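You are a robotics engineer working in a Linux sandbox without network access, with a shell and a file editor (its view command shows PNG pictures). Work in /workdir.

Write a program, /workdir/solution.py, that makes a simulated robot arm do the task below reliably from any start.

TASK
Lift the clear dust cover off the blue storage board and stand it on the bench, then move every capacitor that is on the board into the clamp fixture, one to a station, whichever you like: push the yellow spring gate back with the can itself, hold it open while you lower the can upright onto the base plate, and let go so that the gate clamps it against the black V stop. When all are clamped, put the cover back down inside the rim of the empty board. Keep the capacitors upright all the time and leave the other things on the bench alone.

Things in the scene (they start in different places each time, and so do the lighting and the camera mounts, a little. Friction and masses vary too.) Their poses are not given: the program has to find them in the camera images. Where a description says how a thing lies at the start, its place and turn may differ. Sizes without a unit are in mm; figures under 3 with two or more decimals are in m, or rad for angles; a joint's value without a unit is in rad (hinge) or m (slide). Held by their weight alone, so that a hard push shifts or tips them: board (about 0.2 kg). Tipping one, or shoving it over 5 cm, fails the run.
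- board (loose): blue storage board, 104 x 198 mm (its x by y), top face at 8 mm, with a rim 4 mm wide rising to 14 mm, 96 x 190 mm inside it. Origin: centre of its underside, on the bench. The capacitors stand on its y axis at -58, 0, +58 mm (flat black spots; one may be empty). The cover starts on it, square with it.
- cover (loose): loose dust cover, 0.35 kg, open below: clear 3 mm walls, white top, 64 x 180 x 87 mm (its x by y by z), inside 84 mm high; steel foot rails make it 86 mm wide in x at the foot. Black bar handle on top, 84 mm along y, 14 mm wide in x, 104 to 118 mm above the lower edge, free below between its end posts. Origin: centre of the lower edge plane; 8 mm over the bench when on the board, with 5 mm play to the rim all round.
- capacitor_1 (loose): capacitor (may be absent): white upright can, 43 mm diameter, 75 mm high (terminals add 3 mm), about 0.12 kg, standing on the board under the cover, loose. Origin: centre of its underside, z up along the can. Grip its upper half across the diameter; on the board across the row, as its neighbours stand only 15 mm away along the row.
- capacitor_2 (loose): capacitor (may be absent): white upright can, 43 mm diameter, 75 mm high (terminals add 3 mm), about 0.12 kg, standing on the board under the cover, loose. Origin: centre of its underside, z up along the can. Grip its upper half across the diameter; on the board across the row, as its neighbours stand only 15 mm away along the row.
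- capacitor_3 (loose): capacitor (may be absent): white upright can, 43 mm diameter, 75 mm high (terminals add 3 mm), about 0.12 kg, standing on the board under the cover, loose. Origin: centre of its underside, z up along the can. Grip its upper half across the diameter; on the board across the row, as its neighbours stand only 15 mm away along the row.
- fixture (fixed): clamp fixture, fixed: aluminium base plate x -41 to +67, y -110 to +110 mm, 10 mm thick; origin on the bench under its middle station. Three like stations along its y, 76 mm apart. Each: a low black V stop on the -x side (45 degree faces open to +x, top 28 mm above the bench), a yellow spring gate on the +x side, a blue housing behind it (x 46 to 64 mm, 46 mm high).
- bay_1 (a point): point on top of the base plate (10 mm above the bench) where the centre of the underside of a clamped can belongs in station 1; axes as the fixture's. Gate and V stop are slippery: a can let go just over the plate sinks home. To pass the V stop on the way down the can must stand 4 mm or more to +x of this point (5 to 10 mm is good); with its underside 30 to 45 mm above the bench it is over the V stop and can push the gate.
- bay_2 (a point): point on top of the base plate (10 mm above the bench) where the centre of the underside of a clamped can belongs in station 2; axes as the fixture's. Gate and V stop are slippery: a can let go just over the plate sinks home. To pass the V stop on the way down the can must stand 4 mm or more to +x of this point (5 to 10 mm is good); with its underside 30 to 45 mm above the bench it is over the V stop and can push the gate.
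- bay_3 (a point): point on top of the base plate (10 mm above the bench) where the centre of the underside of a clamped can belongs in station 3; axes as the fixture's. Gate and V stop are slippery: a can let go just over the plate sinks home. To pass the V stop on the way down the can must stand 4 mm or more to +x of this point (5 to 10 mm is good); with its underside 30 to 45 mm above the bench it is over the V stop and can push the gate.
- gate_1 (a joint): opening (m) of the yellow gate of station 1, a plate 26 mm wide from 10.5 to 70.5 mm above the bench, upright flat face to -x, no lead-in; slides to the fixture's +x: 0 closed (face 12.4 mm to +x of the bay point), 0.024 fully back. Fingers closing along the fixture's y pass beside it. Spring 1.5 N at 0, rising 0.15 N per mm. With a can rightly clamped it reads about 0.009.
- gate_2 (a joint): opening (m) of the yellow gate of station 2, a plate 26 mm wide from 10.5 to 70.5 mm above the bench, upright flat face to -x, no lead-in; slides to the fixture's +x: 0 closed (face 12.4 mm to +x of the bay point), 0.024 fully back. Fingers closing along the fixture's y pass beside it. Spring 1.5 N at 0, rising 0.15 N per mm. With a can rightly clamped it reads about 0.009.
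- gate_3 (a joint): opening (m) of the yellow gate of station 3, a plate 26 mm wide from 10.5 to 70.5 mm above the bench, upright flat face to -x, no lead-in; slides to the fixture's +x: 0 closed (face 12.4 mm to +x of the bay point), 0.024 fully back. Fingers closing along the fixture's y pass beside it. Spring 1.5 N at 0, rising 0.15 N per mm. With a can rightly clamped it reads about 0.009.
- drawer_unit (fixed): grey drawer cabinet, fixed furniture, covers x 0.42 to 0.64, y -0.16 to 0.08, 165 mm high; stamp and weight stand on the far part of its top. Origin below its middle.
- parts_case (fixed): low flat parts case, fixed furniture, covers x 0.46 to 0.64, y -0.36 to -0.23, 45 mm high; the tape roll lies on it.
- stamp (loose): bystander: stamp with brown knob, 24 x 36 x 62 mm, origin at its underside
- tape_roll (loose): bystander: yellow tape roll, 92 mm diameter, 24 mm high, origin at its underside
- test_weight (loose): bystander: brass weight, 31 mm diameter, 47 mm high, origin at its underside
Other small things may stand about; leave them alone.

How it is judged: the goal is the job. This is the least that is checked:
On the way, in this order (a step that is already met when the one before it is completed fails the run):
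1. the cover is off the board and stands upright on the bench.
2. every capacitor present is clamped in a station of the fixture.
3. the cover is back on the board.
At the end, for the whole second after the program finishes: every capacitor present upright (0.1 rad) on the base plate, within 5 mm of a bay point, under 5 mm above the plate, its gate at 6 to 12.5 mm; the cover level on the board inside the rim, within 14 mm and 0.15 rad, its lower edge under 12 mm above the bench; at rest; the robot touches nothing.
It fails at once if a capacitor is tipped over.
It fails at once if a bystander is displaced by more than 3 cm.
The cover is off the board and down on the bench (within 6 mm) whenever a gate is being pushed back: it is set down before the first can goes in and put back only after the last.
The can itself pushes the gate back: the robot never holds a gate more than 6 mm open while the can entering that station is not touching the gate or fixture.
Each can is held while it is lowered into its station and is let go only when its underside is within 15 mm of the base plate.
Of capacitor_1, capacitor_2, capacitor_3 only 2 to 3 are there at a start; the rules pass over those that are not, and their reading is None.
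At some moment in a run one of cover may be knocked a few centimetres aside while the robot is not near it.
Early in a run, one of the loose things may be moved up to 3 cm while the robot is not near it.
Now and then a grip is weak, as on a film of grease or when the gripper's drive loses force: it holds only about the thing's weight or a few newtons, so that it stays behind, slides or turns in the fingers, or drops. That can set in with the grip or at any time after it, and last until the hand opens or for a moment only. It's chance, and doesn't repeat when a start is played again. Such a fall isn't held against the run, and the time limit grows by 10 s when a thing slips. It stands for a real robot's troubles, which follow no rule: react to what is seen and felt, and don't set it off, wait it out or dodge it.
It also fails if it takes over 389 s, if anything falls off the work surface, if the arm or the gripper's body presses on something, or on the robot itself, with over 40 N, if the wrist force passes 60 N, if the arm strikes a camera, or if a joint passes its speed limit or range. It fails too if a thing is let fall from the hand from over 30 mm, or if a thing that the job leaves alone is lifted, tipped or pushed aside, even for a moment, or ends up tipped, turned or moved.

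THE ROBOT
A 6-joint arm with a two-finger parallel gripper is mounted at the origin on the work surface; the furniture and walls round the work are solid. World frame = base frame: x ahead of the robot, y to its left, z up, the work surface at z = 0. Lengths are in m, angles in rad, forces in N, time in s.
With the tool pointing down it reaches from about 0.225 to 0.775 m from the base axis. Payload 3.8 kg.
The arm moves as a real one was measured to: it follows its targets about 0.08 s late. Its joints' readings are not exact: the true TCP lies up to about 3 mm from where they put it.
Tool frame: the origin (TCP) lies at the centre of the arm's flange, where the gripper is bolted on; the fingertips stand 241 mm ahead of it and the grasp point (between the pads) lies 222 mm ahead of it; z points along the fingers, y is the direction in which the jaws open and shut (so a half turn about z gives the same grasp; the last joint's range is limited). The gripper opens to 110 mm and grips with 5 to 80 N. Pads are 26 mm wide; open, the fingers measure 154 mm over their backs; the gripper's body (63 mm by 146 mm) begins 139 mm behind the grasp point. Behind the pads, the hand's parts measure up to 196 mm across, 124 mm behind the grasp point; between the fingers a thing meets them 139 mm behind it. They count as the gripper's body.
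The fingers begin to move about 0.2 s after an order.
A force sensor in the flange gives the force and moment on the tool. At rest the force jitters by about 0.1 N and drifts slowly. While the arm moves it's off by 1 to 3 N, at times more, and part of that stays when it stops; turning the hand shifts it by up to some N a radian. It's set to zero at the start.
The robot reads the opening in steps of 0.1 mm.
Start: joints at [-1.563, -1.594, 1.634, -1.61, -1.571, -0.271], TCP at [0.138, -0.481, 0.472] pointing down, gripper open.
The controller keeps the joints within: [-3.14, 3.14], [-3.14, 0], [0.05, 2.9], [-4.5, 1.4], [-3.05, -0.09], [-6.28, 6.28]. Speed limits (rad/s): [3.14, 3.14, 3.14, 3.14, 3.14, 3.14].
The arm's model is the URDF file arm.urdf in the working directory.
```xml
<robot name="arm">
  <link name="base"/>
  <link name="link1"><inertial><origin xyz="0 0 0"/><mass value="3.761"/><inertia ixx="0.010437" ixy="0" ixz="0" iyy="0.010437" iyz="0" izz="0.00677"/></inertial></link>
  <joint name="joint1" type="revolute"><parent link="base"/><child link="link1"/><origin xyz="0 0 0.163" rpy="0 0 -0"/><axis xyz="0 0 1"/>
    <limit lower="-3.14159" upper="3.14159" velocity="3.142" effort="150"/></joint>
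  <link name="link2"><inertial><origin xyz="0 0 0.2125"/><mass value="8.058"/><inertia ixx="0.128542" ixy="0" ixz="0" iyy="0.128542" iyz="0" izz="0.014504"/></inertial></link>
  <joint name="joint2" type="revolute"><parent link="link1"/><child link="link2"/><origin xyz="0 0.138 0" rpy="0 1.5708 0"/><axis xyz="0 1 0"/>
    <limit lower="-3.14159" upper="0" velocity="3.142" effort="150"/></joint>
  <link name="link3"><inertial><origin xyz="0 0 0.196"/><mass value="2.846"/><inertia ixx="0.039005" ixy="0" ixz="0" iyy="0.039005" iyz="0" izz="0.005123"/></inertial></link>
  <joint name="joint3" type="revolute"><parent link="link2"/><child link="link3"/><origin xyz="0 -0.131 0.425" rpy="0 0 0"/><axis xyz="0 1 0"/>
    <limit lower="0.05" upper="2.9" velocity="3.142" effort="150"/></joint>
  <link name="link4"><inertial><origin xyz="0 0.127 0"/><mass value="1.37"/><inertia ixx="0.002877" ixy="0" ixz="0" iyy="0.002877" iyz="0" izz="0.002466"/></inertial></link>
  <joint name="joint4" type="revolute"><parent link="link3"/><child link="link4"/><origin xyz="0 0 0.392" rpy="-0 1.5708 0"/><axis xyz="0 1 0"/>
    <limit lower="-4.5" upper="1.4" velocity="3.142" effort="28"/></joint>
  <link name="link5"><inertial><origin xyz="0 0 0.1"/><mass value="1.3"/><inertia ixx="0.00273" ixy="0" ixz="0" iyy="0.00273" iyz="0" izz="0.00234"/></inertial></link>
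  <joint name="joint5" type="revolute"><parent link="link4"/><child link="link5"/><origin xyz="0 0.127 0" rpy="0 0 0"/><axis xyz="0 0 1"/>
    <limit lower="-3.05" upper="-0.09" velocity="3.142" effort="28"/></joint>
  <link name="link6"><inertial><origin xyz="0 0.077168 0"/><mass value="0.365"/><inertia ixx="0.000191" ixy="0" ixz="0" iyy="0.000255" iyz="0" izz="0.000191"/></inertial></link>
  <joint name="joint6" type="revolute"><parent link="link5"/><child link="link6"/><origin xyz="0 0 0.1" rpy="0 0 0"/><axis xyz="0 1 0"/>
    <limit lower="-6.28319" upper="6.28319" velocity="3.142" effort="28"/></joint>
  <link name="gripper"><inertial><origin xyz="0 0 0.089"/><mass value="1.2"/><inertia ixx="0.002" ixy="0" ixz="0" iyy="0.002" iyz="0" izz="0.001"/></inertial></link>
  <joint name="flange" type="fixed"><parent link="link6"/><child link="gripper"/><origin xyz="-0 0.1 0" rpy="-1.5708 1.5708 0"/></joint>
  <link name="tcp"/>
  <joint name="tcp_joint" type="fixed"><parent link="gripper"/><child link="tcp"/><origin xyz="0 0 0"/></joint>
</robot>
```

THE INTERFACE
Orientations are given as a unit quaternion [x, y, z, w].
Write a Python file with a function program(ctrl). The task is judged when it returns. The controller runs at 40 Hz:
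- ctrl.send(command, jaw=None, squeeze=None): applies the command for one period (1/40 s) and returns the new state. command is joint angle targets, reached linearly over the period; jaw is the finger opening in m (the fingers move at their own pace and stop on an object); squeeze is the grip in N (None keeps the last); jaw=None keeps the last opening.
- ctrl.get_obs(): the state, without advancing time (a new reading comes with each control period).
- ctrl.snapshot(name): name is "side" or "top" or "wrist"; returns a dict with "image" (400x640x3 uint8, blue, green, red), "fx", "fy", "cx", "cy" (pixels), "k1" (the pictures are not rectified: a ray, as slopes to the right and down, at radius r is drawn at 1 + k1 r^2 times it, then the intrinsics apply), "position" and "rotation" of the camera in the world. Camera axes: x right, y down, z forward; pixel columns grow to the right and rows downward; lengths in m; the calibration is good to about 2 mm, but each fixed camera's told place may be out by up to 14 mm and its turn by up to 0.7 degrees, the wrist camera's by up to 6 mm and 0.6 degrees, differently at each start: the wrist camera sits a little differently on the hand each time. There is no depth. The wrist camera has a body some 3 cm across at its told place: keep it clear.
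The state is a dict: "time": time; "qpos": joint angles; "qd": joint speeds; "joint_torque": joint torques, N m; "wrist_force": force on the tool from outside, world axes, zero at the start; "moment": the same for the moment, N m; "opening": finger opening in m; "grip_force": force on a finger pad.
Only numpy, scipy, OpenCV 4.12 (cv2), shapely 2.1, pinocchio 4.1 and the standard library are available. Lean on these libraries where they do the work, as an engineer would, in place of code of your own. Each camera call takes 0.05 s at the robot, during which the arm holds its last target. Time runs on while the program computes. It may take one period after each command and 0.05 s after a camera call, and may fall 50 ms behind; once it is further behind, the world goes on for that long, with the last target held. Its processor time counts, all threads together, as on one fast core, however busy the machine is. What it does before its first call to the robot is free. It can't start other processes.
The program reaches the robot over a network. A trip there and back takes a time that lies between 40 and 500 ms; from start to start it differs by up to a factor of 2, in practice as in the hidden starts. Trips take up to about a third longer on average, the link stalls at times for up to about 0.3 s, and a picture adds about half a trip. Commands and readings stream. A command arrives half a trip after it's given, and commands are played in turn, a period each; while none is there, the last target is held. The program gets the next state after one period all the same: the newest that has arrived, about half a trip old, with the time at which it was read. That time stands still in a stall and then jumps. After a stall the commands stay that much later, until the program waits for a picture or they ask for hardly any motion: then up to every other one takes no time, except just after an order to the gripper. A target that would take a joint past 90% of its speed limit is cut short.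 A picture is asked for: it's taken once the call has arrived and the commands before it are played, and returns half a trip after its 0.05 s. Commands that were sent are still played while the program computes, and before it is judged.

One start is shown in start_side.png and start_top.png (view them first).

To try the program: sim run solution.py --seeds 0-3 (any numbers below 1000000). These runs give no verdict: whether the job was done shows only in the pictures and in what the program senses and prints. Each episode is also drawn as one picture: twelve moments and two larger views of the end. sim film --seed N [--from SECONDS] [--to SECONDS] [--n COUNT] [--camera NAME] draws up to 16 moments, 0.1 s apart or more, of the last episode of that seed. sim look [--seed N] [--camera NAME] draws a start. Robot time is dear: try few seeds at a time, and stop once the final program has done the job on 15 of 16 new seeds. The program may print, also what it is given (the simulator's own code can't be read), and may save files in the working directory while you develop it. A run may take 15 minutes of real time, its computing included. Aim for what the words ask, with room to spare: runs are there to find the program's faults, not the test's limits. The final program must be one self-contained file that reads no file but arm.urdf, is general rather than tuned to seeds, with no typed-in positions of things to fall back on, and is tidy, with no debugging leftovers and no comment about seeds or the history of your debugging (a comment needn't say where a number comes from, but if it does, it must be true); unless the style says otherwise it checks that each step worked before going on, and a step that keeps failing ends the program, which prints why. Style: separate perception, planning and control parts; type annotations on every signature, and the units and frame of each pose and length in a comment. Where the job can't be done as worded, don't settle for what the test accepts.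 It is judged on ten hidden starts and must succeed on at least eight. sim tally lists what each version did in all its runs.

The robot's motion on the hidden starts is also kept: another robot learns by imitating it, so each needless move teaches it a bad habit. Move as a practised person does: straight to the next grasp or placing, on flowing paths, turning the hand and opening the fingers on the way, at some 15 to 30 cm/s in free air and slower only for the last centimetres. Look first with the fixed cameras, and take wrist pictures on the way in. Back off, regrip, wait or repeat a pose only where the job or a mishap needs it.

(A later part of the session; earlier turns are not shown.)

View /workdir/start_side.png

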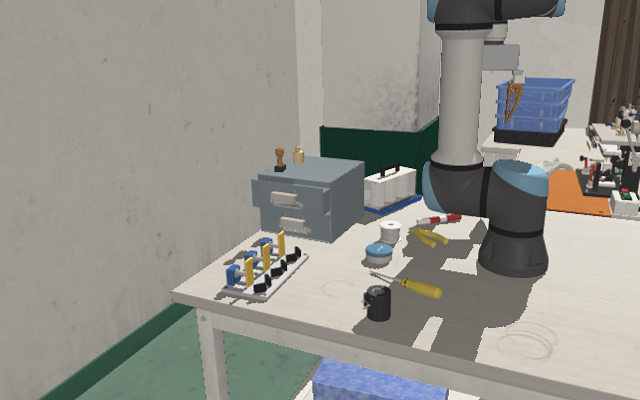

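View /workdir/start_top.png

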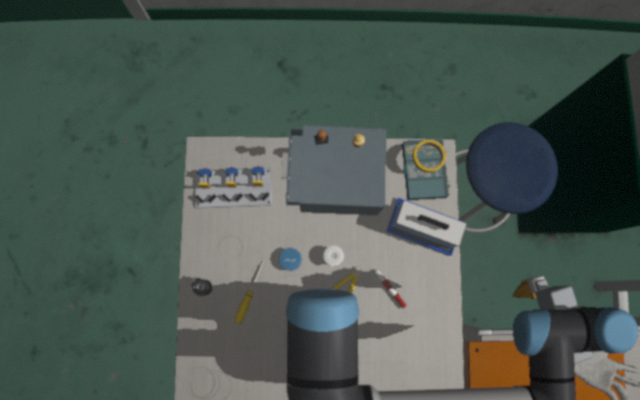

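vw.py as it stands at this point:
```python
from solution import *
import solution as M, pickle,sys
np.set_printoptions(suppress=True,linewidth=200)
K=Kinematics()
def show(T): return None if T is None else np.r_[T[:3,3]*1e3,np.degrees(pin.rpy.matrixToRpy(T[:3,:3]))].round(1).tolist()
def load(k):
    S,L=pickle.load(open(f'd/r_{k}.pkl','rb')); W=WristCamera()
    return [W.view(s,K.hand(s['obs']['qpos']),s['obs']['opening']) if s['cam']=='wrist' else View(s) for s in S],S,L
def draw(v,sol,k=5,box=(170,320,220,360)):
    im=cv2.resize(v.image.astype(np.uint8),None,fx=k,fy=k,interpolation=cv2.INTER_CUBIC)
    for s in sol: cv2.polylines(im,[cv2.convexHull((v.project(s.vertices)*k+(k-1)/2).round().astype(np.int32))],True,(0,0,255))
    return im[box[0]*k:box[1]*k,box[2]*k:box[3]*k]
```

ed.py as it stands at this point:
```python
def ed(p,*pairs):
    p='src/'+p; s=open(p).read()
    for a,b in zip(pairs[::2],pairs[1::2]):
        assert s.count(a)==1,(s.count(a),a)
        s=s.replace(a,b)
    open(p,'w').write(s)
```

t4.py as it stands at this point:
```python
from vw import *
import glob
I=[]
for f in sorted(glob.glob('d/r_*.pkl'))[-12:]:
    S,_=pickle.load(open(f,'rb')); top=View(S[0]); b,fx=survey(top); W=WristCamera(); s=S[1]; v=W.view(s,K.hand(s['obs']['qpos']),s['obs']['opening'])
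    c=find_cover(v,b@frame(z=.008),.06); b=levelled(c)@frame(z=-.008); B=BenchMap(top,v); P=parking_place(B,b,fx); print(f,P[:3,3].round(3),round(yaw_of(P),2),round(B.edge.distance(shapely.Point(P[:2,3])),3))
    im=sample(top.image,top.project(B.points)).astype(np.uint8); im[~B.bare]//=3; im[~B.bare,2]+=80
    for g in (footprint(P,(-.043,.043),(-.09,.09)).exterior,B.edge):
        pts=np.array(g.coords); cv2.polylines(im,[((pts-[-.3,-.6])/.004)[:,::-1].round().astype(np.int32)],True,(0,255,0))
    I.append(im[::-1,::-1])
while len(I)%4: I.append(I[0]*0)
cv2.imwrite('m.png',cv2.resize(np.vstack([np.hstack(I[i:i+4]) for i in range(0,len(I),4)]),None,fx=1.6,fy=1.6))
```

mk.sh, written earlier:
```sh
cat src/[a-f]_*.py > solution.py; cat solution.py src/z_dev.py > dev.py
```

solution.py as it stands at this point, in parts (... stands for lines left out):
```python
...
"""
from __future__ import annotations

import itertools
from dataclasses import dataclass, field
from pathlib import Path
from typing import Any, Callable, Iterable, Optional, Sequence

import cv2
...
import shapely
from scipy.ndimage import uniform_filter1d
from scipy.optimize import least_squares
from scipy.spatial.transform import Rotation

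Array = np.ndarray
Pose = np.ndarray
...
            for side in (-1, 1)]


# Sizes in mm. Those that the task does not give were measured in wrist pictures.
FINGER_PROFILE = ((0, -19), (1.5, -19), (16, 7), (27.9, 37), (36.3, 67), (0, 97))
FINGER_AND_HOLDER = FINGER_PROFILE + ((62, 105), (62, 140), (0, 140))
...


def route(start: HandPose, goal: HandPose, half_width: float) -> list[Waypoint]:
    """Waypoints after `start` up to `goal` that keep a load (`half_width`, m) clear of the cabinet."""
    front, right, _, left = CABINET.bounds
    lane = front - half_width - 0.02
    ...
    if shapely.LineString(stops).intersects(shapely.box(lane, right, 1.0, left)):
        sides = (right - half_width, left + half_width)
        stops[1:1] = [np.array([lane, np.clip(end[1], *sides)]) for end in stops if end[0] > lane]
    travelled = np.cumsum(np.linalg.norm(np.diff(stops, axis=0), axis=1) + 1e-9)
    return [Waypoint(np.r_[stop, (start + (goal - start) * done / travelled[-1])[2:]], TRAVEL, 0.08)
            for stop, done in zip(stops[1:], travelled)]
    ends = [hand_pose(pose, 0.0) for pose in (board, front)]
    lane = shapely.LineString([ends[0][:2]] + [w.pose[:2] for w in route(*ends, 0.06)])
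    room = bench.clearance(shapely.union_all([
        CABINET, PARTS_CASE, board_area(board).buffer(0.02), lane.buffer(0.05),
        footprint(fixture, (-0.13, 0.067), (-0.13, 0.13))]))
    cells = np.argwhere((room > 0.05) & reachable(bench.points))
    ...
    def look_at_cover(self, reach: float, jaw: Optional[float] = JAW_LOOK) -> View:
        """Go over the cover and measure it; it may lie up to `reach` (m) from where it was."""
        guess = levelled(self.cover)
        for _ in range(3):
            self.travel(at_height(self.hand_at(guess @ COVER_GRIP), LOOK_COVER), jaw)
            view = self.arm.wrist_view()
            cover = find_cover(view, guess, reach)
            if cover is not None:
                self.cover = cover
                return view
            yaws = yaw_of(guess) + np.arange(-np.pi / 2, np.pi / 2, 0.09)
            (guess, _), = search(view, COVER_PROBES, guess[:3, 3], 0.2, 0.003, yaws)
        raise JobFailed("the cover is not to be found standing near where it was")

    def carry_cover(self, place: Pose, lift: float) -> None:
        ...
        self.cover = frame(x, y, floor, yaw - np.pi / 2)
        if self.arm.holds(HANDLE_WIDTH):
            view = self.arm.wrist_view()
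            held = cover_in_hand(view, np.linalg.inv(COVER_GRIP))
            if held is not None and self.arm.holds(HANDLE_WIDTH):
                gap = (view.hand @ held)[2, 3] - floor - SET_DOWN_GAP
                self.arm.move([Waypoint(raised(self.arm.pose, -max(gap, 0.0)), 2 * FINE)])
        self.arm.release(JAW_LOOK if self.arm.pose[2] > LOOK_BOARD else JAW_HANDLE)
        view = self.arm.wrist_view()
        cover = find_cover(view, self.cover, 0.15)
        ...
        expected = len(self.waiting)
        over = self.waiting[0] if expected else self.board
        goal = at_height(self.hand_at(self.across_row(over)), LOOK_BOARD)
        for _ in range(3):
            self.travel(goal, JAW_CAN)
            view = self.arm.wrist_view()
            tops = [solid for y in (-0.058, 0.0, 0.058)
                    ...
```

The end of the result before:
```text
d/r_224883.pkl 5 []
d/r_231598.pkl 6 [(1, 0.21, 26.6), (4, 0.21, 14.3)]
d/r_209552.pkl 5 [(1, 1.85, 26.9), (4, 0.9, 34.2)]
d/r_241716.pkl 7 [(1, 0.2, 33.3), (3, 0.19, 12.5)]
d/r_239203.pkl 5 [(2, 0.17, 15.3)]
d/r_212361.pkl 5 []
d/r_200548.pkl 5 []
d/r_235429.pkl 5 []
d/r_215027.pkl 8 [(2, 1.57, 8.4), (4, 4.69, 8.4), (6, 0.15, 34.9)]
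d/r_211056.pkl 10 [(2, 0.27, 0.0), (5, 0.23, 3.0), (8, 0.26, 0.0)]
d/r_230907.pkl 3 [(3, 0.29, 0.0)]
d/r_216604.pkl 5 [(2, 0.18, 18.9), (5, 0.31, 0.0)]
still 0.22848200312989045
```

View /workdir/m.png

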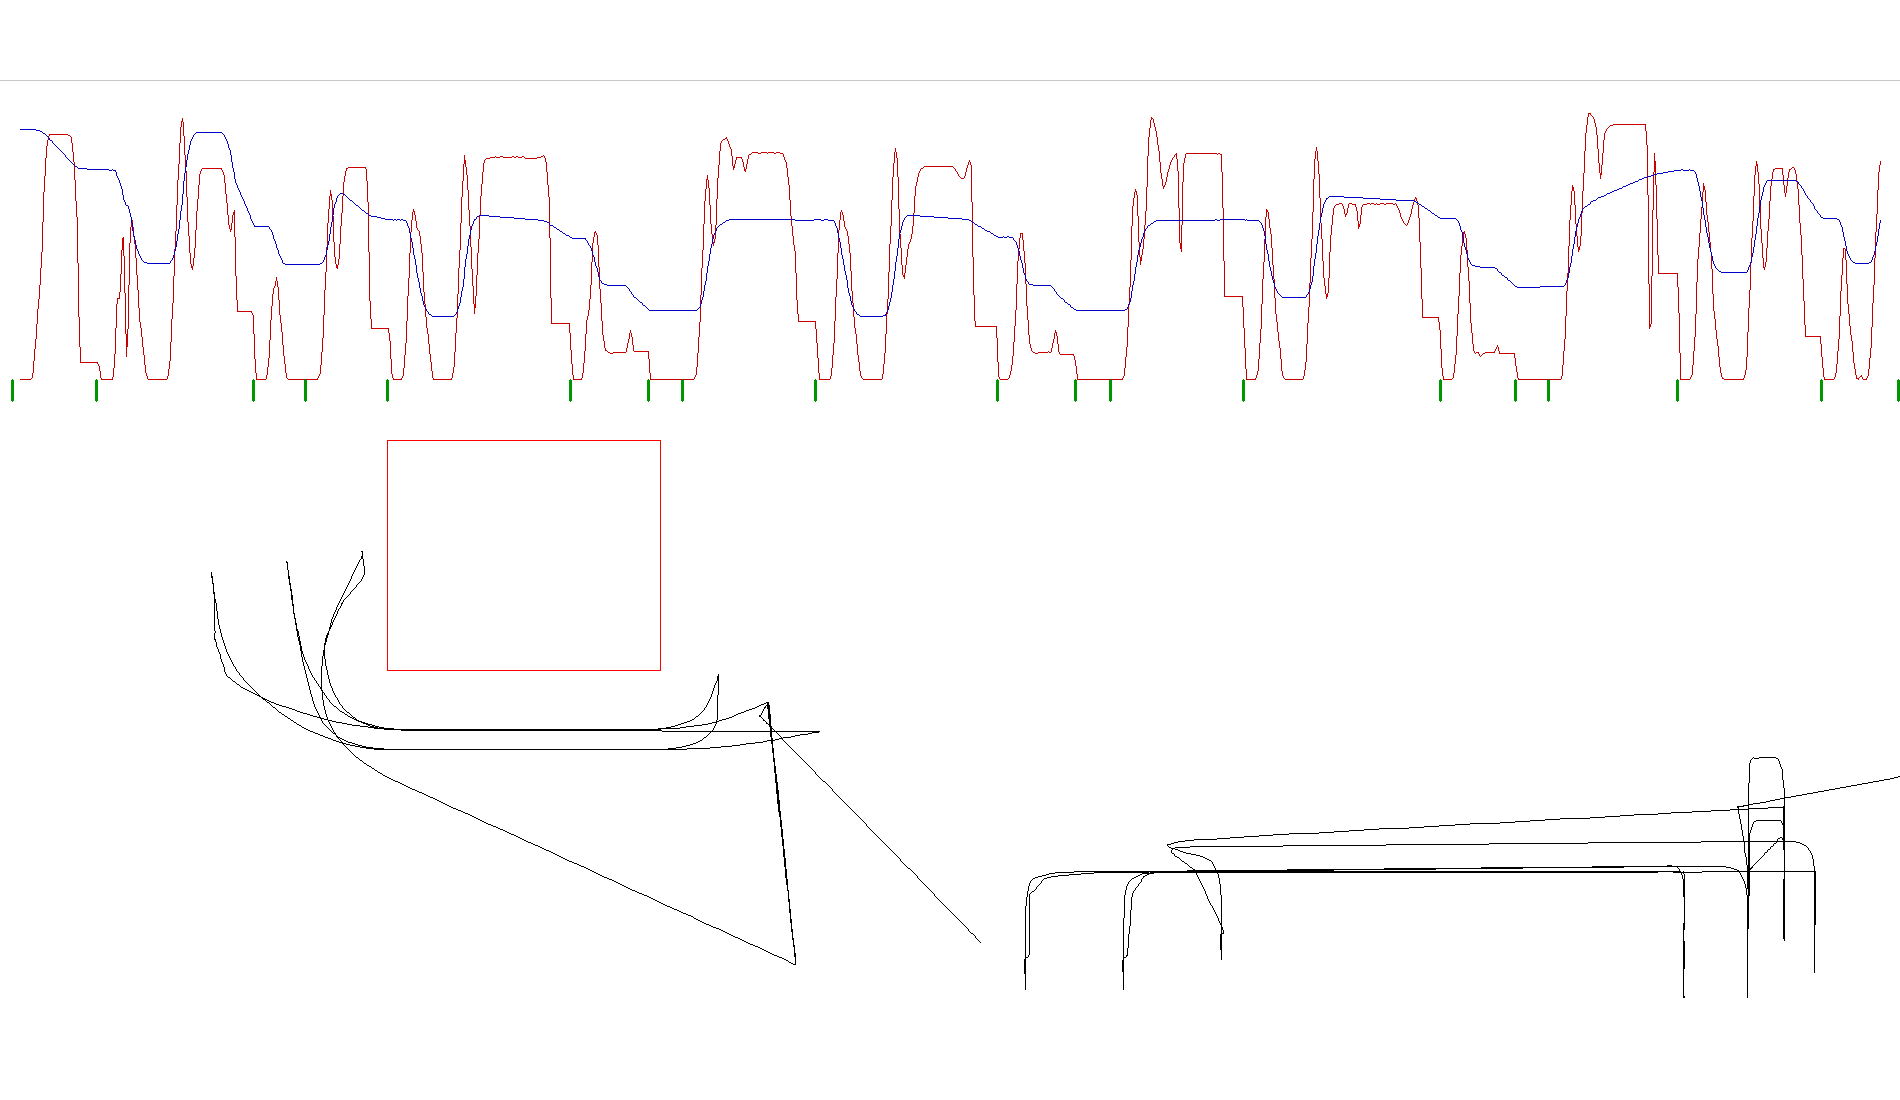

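```bash
cd /workdir; cat > gf.py <<'E'
from vw import *
k=sys.argv[1]; S,L=pickle.load(open(f'd/r_{k}.pkl','rb')); n=0; last=None; out=[]
for q,j,o in L:
    if j==0: n+=1
    if n==int(sys.argv[2]):
        g=round(o['grip_force'])
        if g!=last: out.append((round(o['time'],2),g,round(o['opening']*1e3,1),int(K.hand(o['qpos'])[2,3]*1e3))); last=g
print(k,out)
E
python3 gf.py 209552 1; python3 gf.py 209552 4; python3 gf.py 231598 4; python3 gf.py 231598 1;python3 gf.py 215027 6; python3 gf.py 216604 2; grep -h in_hand d/l_209552.txt
```

```text
209552 [(4.07, 0, 50.0, 144), (4.75, 41, 11.7, 117), (4.77, 40, 11.7, 117), (6.53, 41, 10.7, 247), (6.6, 27, 11.2, 247), (6.61, 40, 10.7, 247), (9.52, 0, 50.0, 115)]
209552 [(40.61, 0, 64.0, 100), (41.18, 40, 37.9, 83), (42.08, 34, 38.0, 157), (42.17, 33, 38.1, 171), (47.53, 34, 38.0, 113), (47.57, 33, 38.0, 113), (49.48, 0, 54.0, 94)]
231598 [(31.74, 0, 64.0, 81), (32.32, 29, 39.7, 65), (32.34, 28, 39.6, 65), (32.52, 14, 40.5, 65), (32.55, 13, 40.6, 65), (32.63, 12, 40.6, 65), (37.64, 29, 39.7, 98), (37.67, 28, 39.6, 98), (39.85, 0, 54.0, 73)]
231598 [(4.21, 0, 50.0, 132), (4.8, 41, 11.7, 116), (4.83, 40, 11.7, 116), (5.01, 27, 11.2, 116), (5.03, 23, 11.4, 116), (5.06, 22, 11.6, 116), (5.49, 8, 7.7, 144), (5.5, 0, 6.5, 146)]
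215027 [(54.19, 0, 64.0, 99), (54.82, 40, 39.3, 84), (54.97, 35, 37.9, 84), (54.99, 29, 38.3, 84), (55.02, 27, 38.5, 84), (55.04, 26, 38.5, 84), (57.33, 0, 54.0, 85)]
216604 [(13.56, 0, 64.0, 84), (14.14, 7, 41.2, 64), (14.17, 28, 40.1, 64), (14.35, 19, 40.1, 64), (14.37, 16, 40.3, 64), (14.38, 15, 40.4, 64), (14.4, 14, 40.5, 64), (14.46, 13, 40.6, 64), (16.95, 0, 54.0, 65)]
   7.9 #2 cover_in_hand [0.9, 0.1, -114.7, 0.4, 0.1, -90.1] [0.95] 0.04s
  58.4 #17 cover_in_hand [1.5, -0.3, -107.9, 0.7, -0.2, -90.1] [0.82] 0.04s
```

```bash
cd /workdir; python3 - <<'E'
from ed import ed
ed('a_head.py','from pathlib import Path\n','','from scipy.spatial.transform import Rotation\n','')
ed('b_perc.py','# Sizes in mm. Those that the task does not give were measured in wrist pictures.','# Sizes in mm, each in its thing\'s frame; those the task does not give were judged from pictures.')
ed('d_plan.py','board_area(board).buffer(0.02)','board_area(board).buffer(0.04)',
'''    """Waypoints after `start` up to `goal` that keep a load (`half_width`, m) clear of the cabinet."""''','''    """Waypoints after `start` up to `goal`, round the cabinet and the robot's own base.

    `half_width` (m) is how far the fingers or their load stand out from the grasp point.
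    """''',
'''    travelled = np.cumsum(''','''    for i in reversed(range(1, len(stops))):
        leg = shapely.LineString(stops[i - 1:i + 1])
        closest = np.array(shapely.shortest_line(leg, shapely.Point(0, 0)).coords[0])
        radius = np.linalg.norm(closest)
        if radius < min(NEAREST_REACH, *np.linalg.norm(stops[i - 1:i + 1], axis=1)) - 0.02:
            stops.insert(i, closest * NEAREST_REACH / radius)
    travelled = np.cumsum(''')
ed('f_job.py','TRIES = 5','TRIES = 6',
'''        for _ in range(3):
            self.travel(at_height(self.hand_at(guess @ COVER_GRIP), LOOK_COVER), jaw)
''','''        for height in LOOK_COVER + np.array([0.0, 0.06, 0.12]):
            self.travel(at_height(self.hand_at(guess @ COVER_GRIP), height), jaw)
''','''            (guess, _), = search(view, COVER_PROBES, guess[:3, 3], 0.2, 0.003, yaws)
''','''            (handle, score), = search(view, COVER_PROBES, guess[:3, 3], 0.2, 0.003, yaws)
            if score > 0.5 and np.linalg.norm(handle[:2, 3]) > 0.225:
                guess = handle
            jaw = JAW_LOOK
''','''            held = cover_in_hand(view, np.linalg.inv(COVER_GRIP))
            if held is not None and self.arm.holds(HANDLE_WIDTH):
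                gap = (view.hand @ held)[2, 3] - floor - SET_DOWN_GAP
                self.arm.move([Waypoint(raised(self.arm.pose, -max(gap, 0.0)), 2 * FINE)])
''','''            held, speed = cover_in_hand(view, np.linalg.inv(COVER_GRIP)), 2 * FINE
            if held is None:   # It may hang lower than it was gripped, so go slowly enough to feel it land.
                held, speed = np.linalg.inv(COVER_GRIP), FINE / 5
            if self.arm.holds(HANDLE_WIDTH):
                gap = (view.hand @ held)[2, 3] - floor - SET_DOWN_GAP
                with suppress(Mishap):
                    self.arm.move([Waypoint(raised(self.arm.pose, -max(gap, 0.0)), speed)])
''')
ed('a_head.py','import itertools\n','import itertools\nfrom contextlib import suppress\n')
E
sh mk.sh; python3 t4.py; awk 'length>104{print FILENAME": "FNR": "length}' solution.py | wc -l; sed -n '/^# The job/,$p' solution.py
```

View /workdir/m.png

```text
d/r_200548.pkl [ 0.08  -0.272 -0.   ] 0.92 0.125
d/r_209552.pkl [ 0.068 -0.272 -0.   ] 0.07 0.122
d/r_211056.pkl [ 0.1   -0.288 -0.001] -2.02 0.114
d/r_212361.pkl [ 0.108 -0.28  -0.001] -1.86 0.112
d/r_215027.pkl [ 0.076 -0.272  0.   ] 0.82 0.124
d/r_216604.pkl [ 0.076 -0.272 -0.   ] 0.04 0.128
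d/r_224883.pkl [ 0.088 -0.272 -0.001] 0.8 0.12
d/r_230907.pkl [ 0.084 -0.276 -0.   ] 0.93 0.124
d/r_231598.pkl [ 0.108 -0.28  -0.001] 0.94 0.11
d/r_235429.pkl [ 0.084 -0.268 -0.001] -2.12 0.12
d/r_239203.pkl [ 0.076 -0.28  -0.001] -1.98 0.12
d/r_241716.pkl [ 0.084 -0.284  0.   ] 1.07 0.114
14
# The job
# ======================================================================================

TRIES = 6
HANDLE_WIDTH, HANDLE_TOP = 0.014, 0.118   # m
COVER_SQUEEZE = 30.0                      # N
JAW_LOOK, JAW_HANDLE, JAW_CAN, JAW_STATION = 0.095, 0.05, 0.064, 0.054   # m
COVER_GRIP = frame(z=0.110, yaw=np.pi / 2)   # hand in the cover frame
LOOK_COVER, LOOK_BOARD = 0.21, 0.16          # m, world height of the grasp point for pictures
CARRY_CAN = 0.108                            # m, world height of a carried can's underside
SET_DOWN_GAP = 0.0012                        # m, left under a thing when the fingers open


@dataclass
class Job:
    """The steps of the job, and what is known of the scene (all poses in the world frame)."""
    arm: Arm
    board: Pose
    fixture: Pose
    cover: Pose = field(init=False)
    bench: BenchMap = field(init=False)
    waiting: list[Pose] = field(default_factory=list)   # cans still on the board
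    filled: list[float] = field(default_factory=list)   # m, fixture y of the stations with a can
    hold: Hold = BESIDE_GATE                            # for the can being moved
    way_out: list[Waypoint] = field(default_factory=list)   # takes the open hand clear again

    def run(self, top: View) -> None:
        """Do the whole job, given the top camera's picture of the start."""
        self.cover = self.board @ frame(z=BOARD_TOP)
        view = self.look_at_cover(reach=0.06, jaw=None)
        self.board = levelled(self.cover) @ frame(z=-BOARD_TOP)
        self.bench = BenchMap(top, view)
        parking = parking_place(self.bench, self.board, self.fixture)
        self.retry("taking the cover off", lambda: self.uncover(parking), self.recover_cover)
        self.look_at_board()
        if len(self.waiting) < 2:
            raise JobFailed(f"{len(self.waiting)} cans were seen on the board, not two or three")
        while self.waiting:
            self.transfer_can()
            if self.waiting:
                self.look_at_board()
        self.look_at_cover(reach=0.09)
        self.retry("putting the cover back", self.replace_cover, self.recover_cover)
        print(f"Done: {len(self.filled)} capacitors are clamped and the cover is back.")

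    @staticmethod
    def retry(name: str, step: Callable[[], None], recover: Callable[[], None]) -> None:
        """Run a step until it works, recovering after each mishap."""
        for attempt in range(TRIES):
            try:
                if attempt:
                    recover()
                step()
                return
            except Mishap as mishap:
                print(f"{name}: {mishap}")
        raise JobFailed(f"{name} failed {TRIES} times")

    # ---- moves shared by the steps ----

    def hand_at(self, hand: Pose) -> HandPose:
        """A pose of the hand as a target, turned the way that is shorter for the last joint."""
        x, y, _, yaw, _ = self.arm.pose
        return hand_pose(hand, yaw + wrap(np.arctan2(hand[1, 3], hand[0, 3]) - np.arctan2(y, x)))

    def travel(self, goal: HandPose, jaw: Optional[float]) -> None:
        """Take the empty hand to a goal, setting the fingers (m) once it is clear of its last place."""
        start = self.way_out[-1].pose if self.way_out else self.arm.pose
        clear = self.way_out[0].pose[2] - 0.015 if self.way_out else -np.inf
        path, self.way_out = self.way_out + route(start, goal, 0.06), []
        self.arm.move(path, jaw=jaw, jaw_above=min(clear, goal[2] - MM))

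    def still_held(self, width: float) -> Watch:
        """A watch for the loss of a thing of the given width (m)."""
        return persistent(lambda _: not self.arm.holds(width), "it slipped out of the fingers", 2)

    def firmly_held(self, matters: Callable[[], bool] = lambda: True) -> Watch:
        """A watch for the fingers pressing clearly less than ordered, for as long as that matters."""
        return persistent(lambda state: state["grip_force"] < 0.75 * self.arm.squeeze and matters(),
                          "the grip lost its force")

    # ---- the cover ----

    def look_at_cover(self, reach: float, jaw: Optional[float] = JAW_LOOK) -> View:
        """Go over the cover and measure it; it may lie up to `reach` (m) from where it was."""
        guess = levelled(self.cover)
        for height in LOOK_COVER + np.array([0.0, 0.06, 0.12]):
            self.travel(at_height(self.hand_at(guess @ COVER_GRIP), height), jaw)
            view = self.arm.wrist_view()
            cover = find_cover(view, guess, reach)
            if cover is not None:
                self.cover = cover
                return view
            yaws = yaw_of(guess) + np.arange(-np.pi / 2, np.pi / 2, 0.09)
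            (handle, score), = search(view, COVER_PROBES, guess[:3, 3], 0.2, 0.003, yaws)
            if score > 0.5 and np.linalg.norm(handle[:2, 3]) > 0.225:
                guess = handle
            jaw = JAW_LOOK
        raise JobFailed("the cover is not to be found standing near where it was")

    def carry_cover(self, place: Pose, lift: float) -> None:
        """Take the cover up to world height `lift` (m, its lower edge), stand it at a place, let go."""
        cover = self.cover
        if tilt_of(cover) < 0.05:
            cover = frame(*cover[:2, 3], max(cover[2, 3], self.board[2, 3]), yaw_of(cover))
        grasp = self.hand_at(cover @ COVER_GRIP)
        self.arm.move(settle_onto(self.arm.pose, grasp, 0.04), jaw=JAW_HANDLE)
        self.arm.grip(HANDLE_WIDTH, COVER_SQUEEZE)
        top = at_height(grasp, lift + COVER_GRIP[2, 3])
        hover = raised(self.hand_at(place @ COVER_GRIP), 0.045)
        # Once the cover is under way, the nearest safe place for it is the one it is going to.
        rising = self.firmly_held(lambda: np.allclose(self.arm.pose[:2], grasp[:2], atol=0.1 * MM))
        self.arm.move([Waypoint(top, TRAVEL, 0.03), *route(top, at_height(hover, top[2]), 0.1),
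                       Waypoint(hover)], [self.still_held(HANDLE_WIDTH), rising])
        held = cover_in_hand(self.arm.wrist_view(), np.linalg.inv(COVER_GRIP))
        if held is None or not self.arm.holds(HANDLE_WIDTH):
            raise Mishap("the cover is not seen in the hand")
        goal = self.hand_at(place @ frame(z=SET_DOWN_GAP) @ np.linalg.inv(held))
        self.arm.move(settle_onto(self.arm.pose, goal, 0.018), [self.firmly_held()])
        self.arm.release(JAW_HANDLE)
        self.cover = place

    def cover_is_parked(self, parking: Pose) -> bool:
        """Whether the cover, as last measured, stands flat on the bench at its parking place."""
        offset = relative(parking, self.cover)
        return np.abs(offset[:2, 3]).max() < 0.03 and offset[2, 3] < 0.005 and tilt_of(offset) < 0.05

    def cover_is_seated(self) -> bool:
        """Whether the cover, as last measured, stands flat on the board inside the rim."""
        offset = relative(self.board @ frame(z=BOARD_TOP), self.cover)
        return np.abs(offset[:2, 3]).max() < 0.0065 and offset[2, 3] < 0.0025 and tilt_of(offset) < 0.025

    def uncover(self, parking: Pose) -> None:
        """Lift the cover over the cans and stand it on the bench."""
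        if not self.cover_is_parked(parking):
            self.carry_cover(parking, lift=BOARD_TOP + CAN_HEIGHT + 0.055)
            cover = find_cover(self.arm.wrist_view(), parking, 0.03)
            if cover is None:
                raise Mishap("the cover is not seen where it was put")
            self.cover = cover
            if not self.cover_is_parked(parking):
                raise Mishap("the cover does not stand flat on the bench")
        self.way_out = [Waypoint(at_height(self.arm.pose, max(self.arm.pose[2], 0.19)), TRAVEL, 0.035)]

    def replace_cover(self) -> None:
        """Stand the cover inside the board's rim, back off and check it from above."""
        if not self.cover_is_seated():
            self.carry_cover(self.board @ frame(z=BOARD_TOP), lift=0.09)
        self.measure_board_under_cover(self.look_at_cover(reach=0.03, jaw=None))
        if not self.cover_is_seated():
            raise Mishap("the cover is not seated inside the rim")

    def measure_board_under_cover(self, view: View) -> None:
        """Update the board's pose, if the cover is near it and enough of it shows."""
        if np.linalg.norm(self.cover[:2, 3] - self.board[:2, 3]) < 0.15:
            board = find_board(view, self.board, placed(self.cover, COVER_BULK))
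            self.board = self.board if board is None else board

    def recover_cover(self) -> None:
        """Put the cover down if it is still held, open the hand and find the cover again."""
        x, y, _, yaw, _ = self.arm.pose
        floor = self.board[2, 3] + BOARD_TOP * board_area(self.board).contains(shapely.Point(x, y))
        self.cover = frame(x, y, floor, yaw - np.pi / 2)
        if self.arm.holds(HANDLE_WIDTH):
            view = self.arm.wrist_view()
            held, speed = cover_in_hand(view, np.linalg.inv(COVER_GRIP)), 2 * FINE
            if held is None:   # It may hang lower than it was gripped, so go slowly enough to feel it land.
                held, speed = np.linalg.inv(COVER_GRIP), FINE / 5
            if self.arm.holds(HANDLE_WIDTH):
                gap = (view.hand @ held)[2, 3] - floor - SET_DOWN_GAP
                with suppress(Mishap):
                    self.arm.move([Waypoint(raised(self.arm.pose, -max(gap, 0.0)), speed)])
        self.arm.release(JAW_LOOK if self.arm.pose[2] > LOOK_BOARD else JAW_HANDLE)
        view = self.arm.wrist_view()
        cover = find_cover(view, self.cover, 0.15)
        if cover is None:
            view = self.look_at_cover(reach=0.15)
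        else:
            self.cover = cover
        if self.arm.pose[2] > LOOK_BOARD:
            self.measure_board_under_cover(view)

    # ---- the cans ----

    def across_row(self, can: Pose) -> Pose:
        """A can on the board, turned so that its grip closes across the row."""
        return frame(*can[:3, 3], yaw_of(self.board) + np.pi / 2)

    def look_at_board(self) -> None:
        """Go over the next can, or the board's middle at first, and measure the board and its cans."""
        expected = len(self.waiting)
        over = self.waiting[0] if expected else self.board
        goal = at_height(self.hand_at(self.across_row(over)), LOOK_BOARD)
        for _ in range(3):
            self.travel(goal, JAW_CAN)
            view = self.arm.wrist_view()
            tops = [solid for y in (-0.058, 0.0, 0.058)
                    for solid in placed(self.board @ frame(y=y, z=BOARD_TOP), [CAN_BODY])]
            board = find_board(view, self.board, tops)
            if board is not None:
                self.board = board
                cans = [can for can in standing_cans(view, apply(board, np.array([0, 0, BOARD_TOP])), 0.1)
                        if board_area(board).contains(shapely.Point(can[:2, 3]))]
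                if len(cans) >= max(expected, 2 - len(self.filled)):
                    self.waiting = sorted(cans, key=lambda can: np.linalg.norm(can[:2, 3] - over[:2, 3]))
                    return
            goal = at_height(self.hand_at(self.across_row(self.board @ frame(y=0.02))), goal[2] + 0.03)
        raise JobFailed("the board and the cans that should stand on it are not to be seen")

    def station(self, y: float) -> Pose:
        """The fixture's frame, moved along its y (m) to a station."""
        return self.fixture @ frame(y=y)

    def can_at(self, y: float, x: float, z: float) -> Pose:
        """An upright can at x, y, z (m) in the fixture frame, turned as the hand holds it there."""
        return self.fixture @ frame(x, y, z, self.hold.heading)

    def before_station(self, y: float) -> HandPose:
        """Where the hand joins and leaves the way to the station at fixture y (m)."""
        return beside_cabinet(self.hand_at(self.can_at(y, -0.09, 0.102) @ self.hold.grip), 0.07)

    def transfer_can(self) -> None:
        """Move the nearest waiting can to the free station that is farthest from the board."""
        free = [y for y in STATIONS if y not in self.filled]
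        if not free:
            raise JobFailed("there are more cans than stations")
        y = max(free, key=lambda y: np.linalg.norm(self.station(y)[:2, 3] - self.board[:2, 3]))
        self.hold = hold_for(self.station(y))
        can: Optional[Pose] = self.across_row(self.waiting.pop(0))

        def step() -> None:
            if can is not None:
                self.insert(y, self.fetch(can, y))

        def recover() -> None:
            nonlocal can
            can = self.recover_can(can, y)

        self.retry("clamping a can", step, recover)
        self.filled.append(y)
        front = self.before_station(y)
        self.way_out = [Waypoint(at_height(self.arm.pose, front[2] - 0.01), TRAVEL, 0.03), Waypoint(front)]

    def fetch(self, can: Pose, y: float) -> Pose:
        """Bring a can before the station at fixture y (m); returns its pose in the hand frame."""
        grip = self.hold.grip
        grasp = self.hand_at(can @ grip)
        self.arm.move(settle_onto(self.arm.pose, grasp, CAN_HEIGHT - grip[2, 3] + 0.037))
        self.arm.grip(2 * CAN_RADIUS, self.hold.squeeze)
        top = at_height(grasp, CARRY_CAN + grip[2, 3])
        hover = beside_cabinet(self.hand_at(self.can_at(y, -0.045, 0.085) @ grip), 0.045)
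        path = [Waypoint(top, TRAVEL, 0.025)]
        if np.linalg.norm(hover[:2] - top[:2]) > 0.15:
            path += route(top, self.before_station(y), 0.04)
        self.arm.move(path + [Waypoint(hover)], [self.still_held(2 * CAN_RADIUS), self.firmly_held()])
        view = self.arm.wrist_view()
        held = self.can_in_hand(view)
        behind = placed(view.hand @ held, [CAN_BODY])
        fixture = find_fixture(view, self.fixture, self.filled, behind)
        if fixture is None:
            raise JobFailed("the fixture is not to be seen where the top camera showed it")
        self.fixture = fixture
        if abs((held @ grip)[2, 3]) > 0.006 or tilt_of(held) > 0.08:
            raise Mishap("the can has slid or turned in the fingers")
        return frame(*held[:3, 3])

    def can_in_hand(self, view: View, behind: Sequence[Solid] = ()) -> Pose:
        """The held can's pose in the hand frame."""
        can = leaning_can(view, view.hand @ np.linalg.inv(self.hold.grip), 0.03, behind)
        if can is None or not self.arm.holds(2 * CAN_RADIUS):
            raise Mishap("the can is not seen in the hand")
        return relative(view.hand, can)

    def insert(self, y: float, held: Pose) -> None:
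        """Push the gate back with the can (`held`: in the hand frame), lower it and let go."""
        station = self.station(y)
        resting = np.array(self.arm.state["moment"])

        def gate_missed(state: State) -> bool:
            """Whether the gate's spring is felt far less than the hand's travel calls for."""
            opening = relative(station, self.arm.hand() @ held)[0, 3] + CAN_RADIUS - GATE_FACE
            felt = (state["moment"] - resting) @ station[:3, 1] / (GRASP_DEPTH - held[2, 3])
            return opening > 0.004 and felt < 0.55 * (GATE_PRELOAD + GATE_RATE * opening)

        def leg(x: float, z: float, speed: float, rounding: float) -> Waypoint:
            return Waypoint(self.hand_at(self.can_at(y, x, z) @ np.linalg.inv(held)), speed, rounding)

        path = [leg(-0.017, 0.037, APPROACH, 0.008), leg(0.0075, 0.037, PUSH, 0.004),
                leg(0.0075, 0.023, FINE, 0.003), leg(0.003, PLATE_TOP + self.hold.drop, FINE, 0.0)]
        try:
            self.arm.move(path, [self.still_held(2 * CAN_RADIUS), self.firmly_held(),
                                 persistent(gate_missed, "the can gives way instead of the gate")])
        except Mishap as mishap:
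            print(f"clamping a can: {mishap}; looking whether it is down all the same")
        view = self.arm.wrist_view()
        gate = placed(station @ frame(x=gate_opening(view, station)), GATE)
        lowered = relative(station, view.hand @ self.can_in_hand(view, gate))
        if lowered[2, 3] > PLATE_TOP + 0.012 or lowered[0, 3] < -0.005 or tilt_of(lowered) > 0.15:
            raise Mishap("the can has not gone down into its station")
        self.arm.release(JAW_STATION)
        if not self.is_clamped(self.arm.wrist_view(), y):
            raise Mishap("the can is not clamped")

    def is_clamped(self, view: View, y: float) -> bool:
        """Whether a can stands at the bay point at fixture y (m), with the gate against it."""
        bay = self.can_at(y, 0.0, PLATE_TOP)[:3, 3]
        at_bay = any(np.linalg.norm(can[:3, 3] - bay) < 0.0045 for can in standing_cans(view, bay, 0.01))
        can = placed(frame(*bay), [CAN_BODY])
        return at_bay and 0.0065 < gate_opening(view, self.station(y), can) < 0.012

    def recover_can(self, origin: Pose, y: float) -> Optional[Pose]:
        """Free the hand and find the can that came from `origin` and was meant for station y (m).

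        Returns the can's pose, turned for the next grip, or None if it has ended up clamped.
        """
        if self.arm.holds(2 * CAN_RADIUS):
            self.stand_can_down(origin, y)
        self.arm.release(JAW_STATION)
        for height in (None, LOOK_BOARD + 0.04, LOOK_BOARD + 0.12):
            if height is not None:
                self.travel(np.r_[self.arm.pose[:2], height, self.arm.pose[3], 0.0], None)
            view = self.arm.wrist_view()
            if self.is_clamped(view, y):
                return None
            can = self.stray_can(view, y)
            if can is not None:
                return can
        raise JobFailed("the can that slipped is not to be found standing")

    def stray_can(self, view: View, y: float) -> Optional[Pose]:
        """The can near the hand that is neither waiting nor clamped, turned for a grip."""
        others = self.waiting + [self.station(filled) for filled in self.filled]
        board, plate = board_area(self.board), fixture_area(self.fixture)

        def strays(height: float) -> list[Pose]:
            return [can for can in standing_cans(view, np.r_[self.arm.pose[:2], height], 0.2)
                    if all(np.linalg.norm(can[:2, 3] - other[:2, 3]) > 0.025 for other in others)]

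        for can in strays(self.board[2, 3] + BOARD_TOP):
            if board.contains(shapely.Point(can[:2, 3])):
                return self.across_row(can)
        for can in strays(self.board[2, 3]):
            if shapely.Point(can[:2, 3]).distance(board | plate) > 0.005:
                return frame(*can[:3, 3], roomy_heading(self.bench, can[:2, 3], self.arm.pose[3]))
        return leaning_can(view, self.can_at(y, -0.015, PLATE_TOP + 0.009), 0.035)

    def stand_can_down(self, origin: Pose, y: float) -> None:
        """Lower the held can upright onto where it came from, if it is still over that, or the bench."""
        place, grip = levelled(origin), self.hold.grip
        at_fixture = fixture_area(self.fixture).distance(shapely.Point(self.arm.pose[:2])) < 0.01
        if at_fixture or np.linalg.norm(self.arm.pose[:2] - origin[:2, 3]) > 0.005:
            start, path = self.arm.pose, []
            if at_fixture:
                clear = at_height(start, max(start[2], 0.043 + grip[2, 3]))
                start = beside_cabinet(self.hand_at(self.can_at(y, -0.05, 0.07) @ grip), 0.045)
                start[2] = max(start[2], clear[2])
                path = [Waypoint(clear, FINE, 0.004), Waypoint(start, 2 * FINE, 0.02)]
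            keep_out = shapely.union_all([board_area(self.board), board_area(self.cover).buffer(0.03),
                                          fixture_area(self.fixture)])
            spot = resting_place(self.bench, keep_out, start)
            place = frame(*spot, self.board[2, 3], roomy_heading(self.bench, spot, start[3]))
            over = self.hand_at(place @ frame(z=0.04) @ grip)
            if not at_fixture:
                path = [Waypoint(at_height(start, CARRY_CAN + grip[2, 3]), TRAVEL, 0.02)]
                start = path[0].pose
            path += [Waypoint(at_height(over, start[2]), TRAVEL, 0.025), Waypoint(over)]
            self.arm.move(path, [self.still_held(2 * CAN_RADIUS)])
        view = self.arm.wrist_view()
        held = self.can_in_hand(view)
        if (view.hand @ held)[2, 3] > place[2, 3] + 0.004 or tilt_of(view.hand @ held) > 0.1:
            goal = self.hand_at(place @ frame(z=SET_DOWN_GAP) @ np.linalg.inv(held))
            self.arm.move(settle_onto(self.arm.pose, goal, min(0.02, self.arm.pose[2] - goal[2])))


def program(ctrl: Any) -> None:
    """Entry point: do the job, or stop and say why it cannot be done."""
    arm = Arm(ctrl)
    try:
        top = arm.top_view()
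        Job(arm, *survey(top)).run(top)
    except (JobFailed, Mishap) as reason:
        print(f"Stopped: {reason}.")
```

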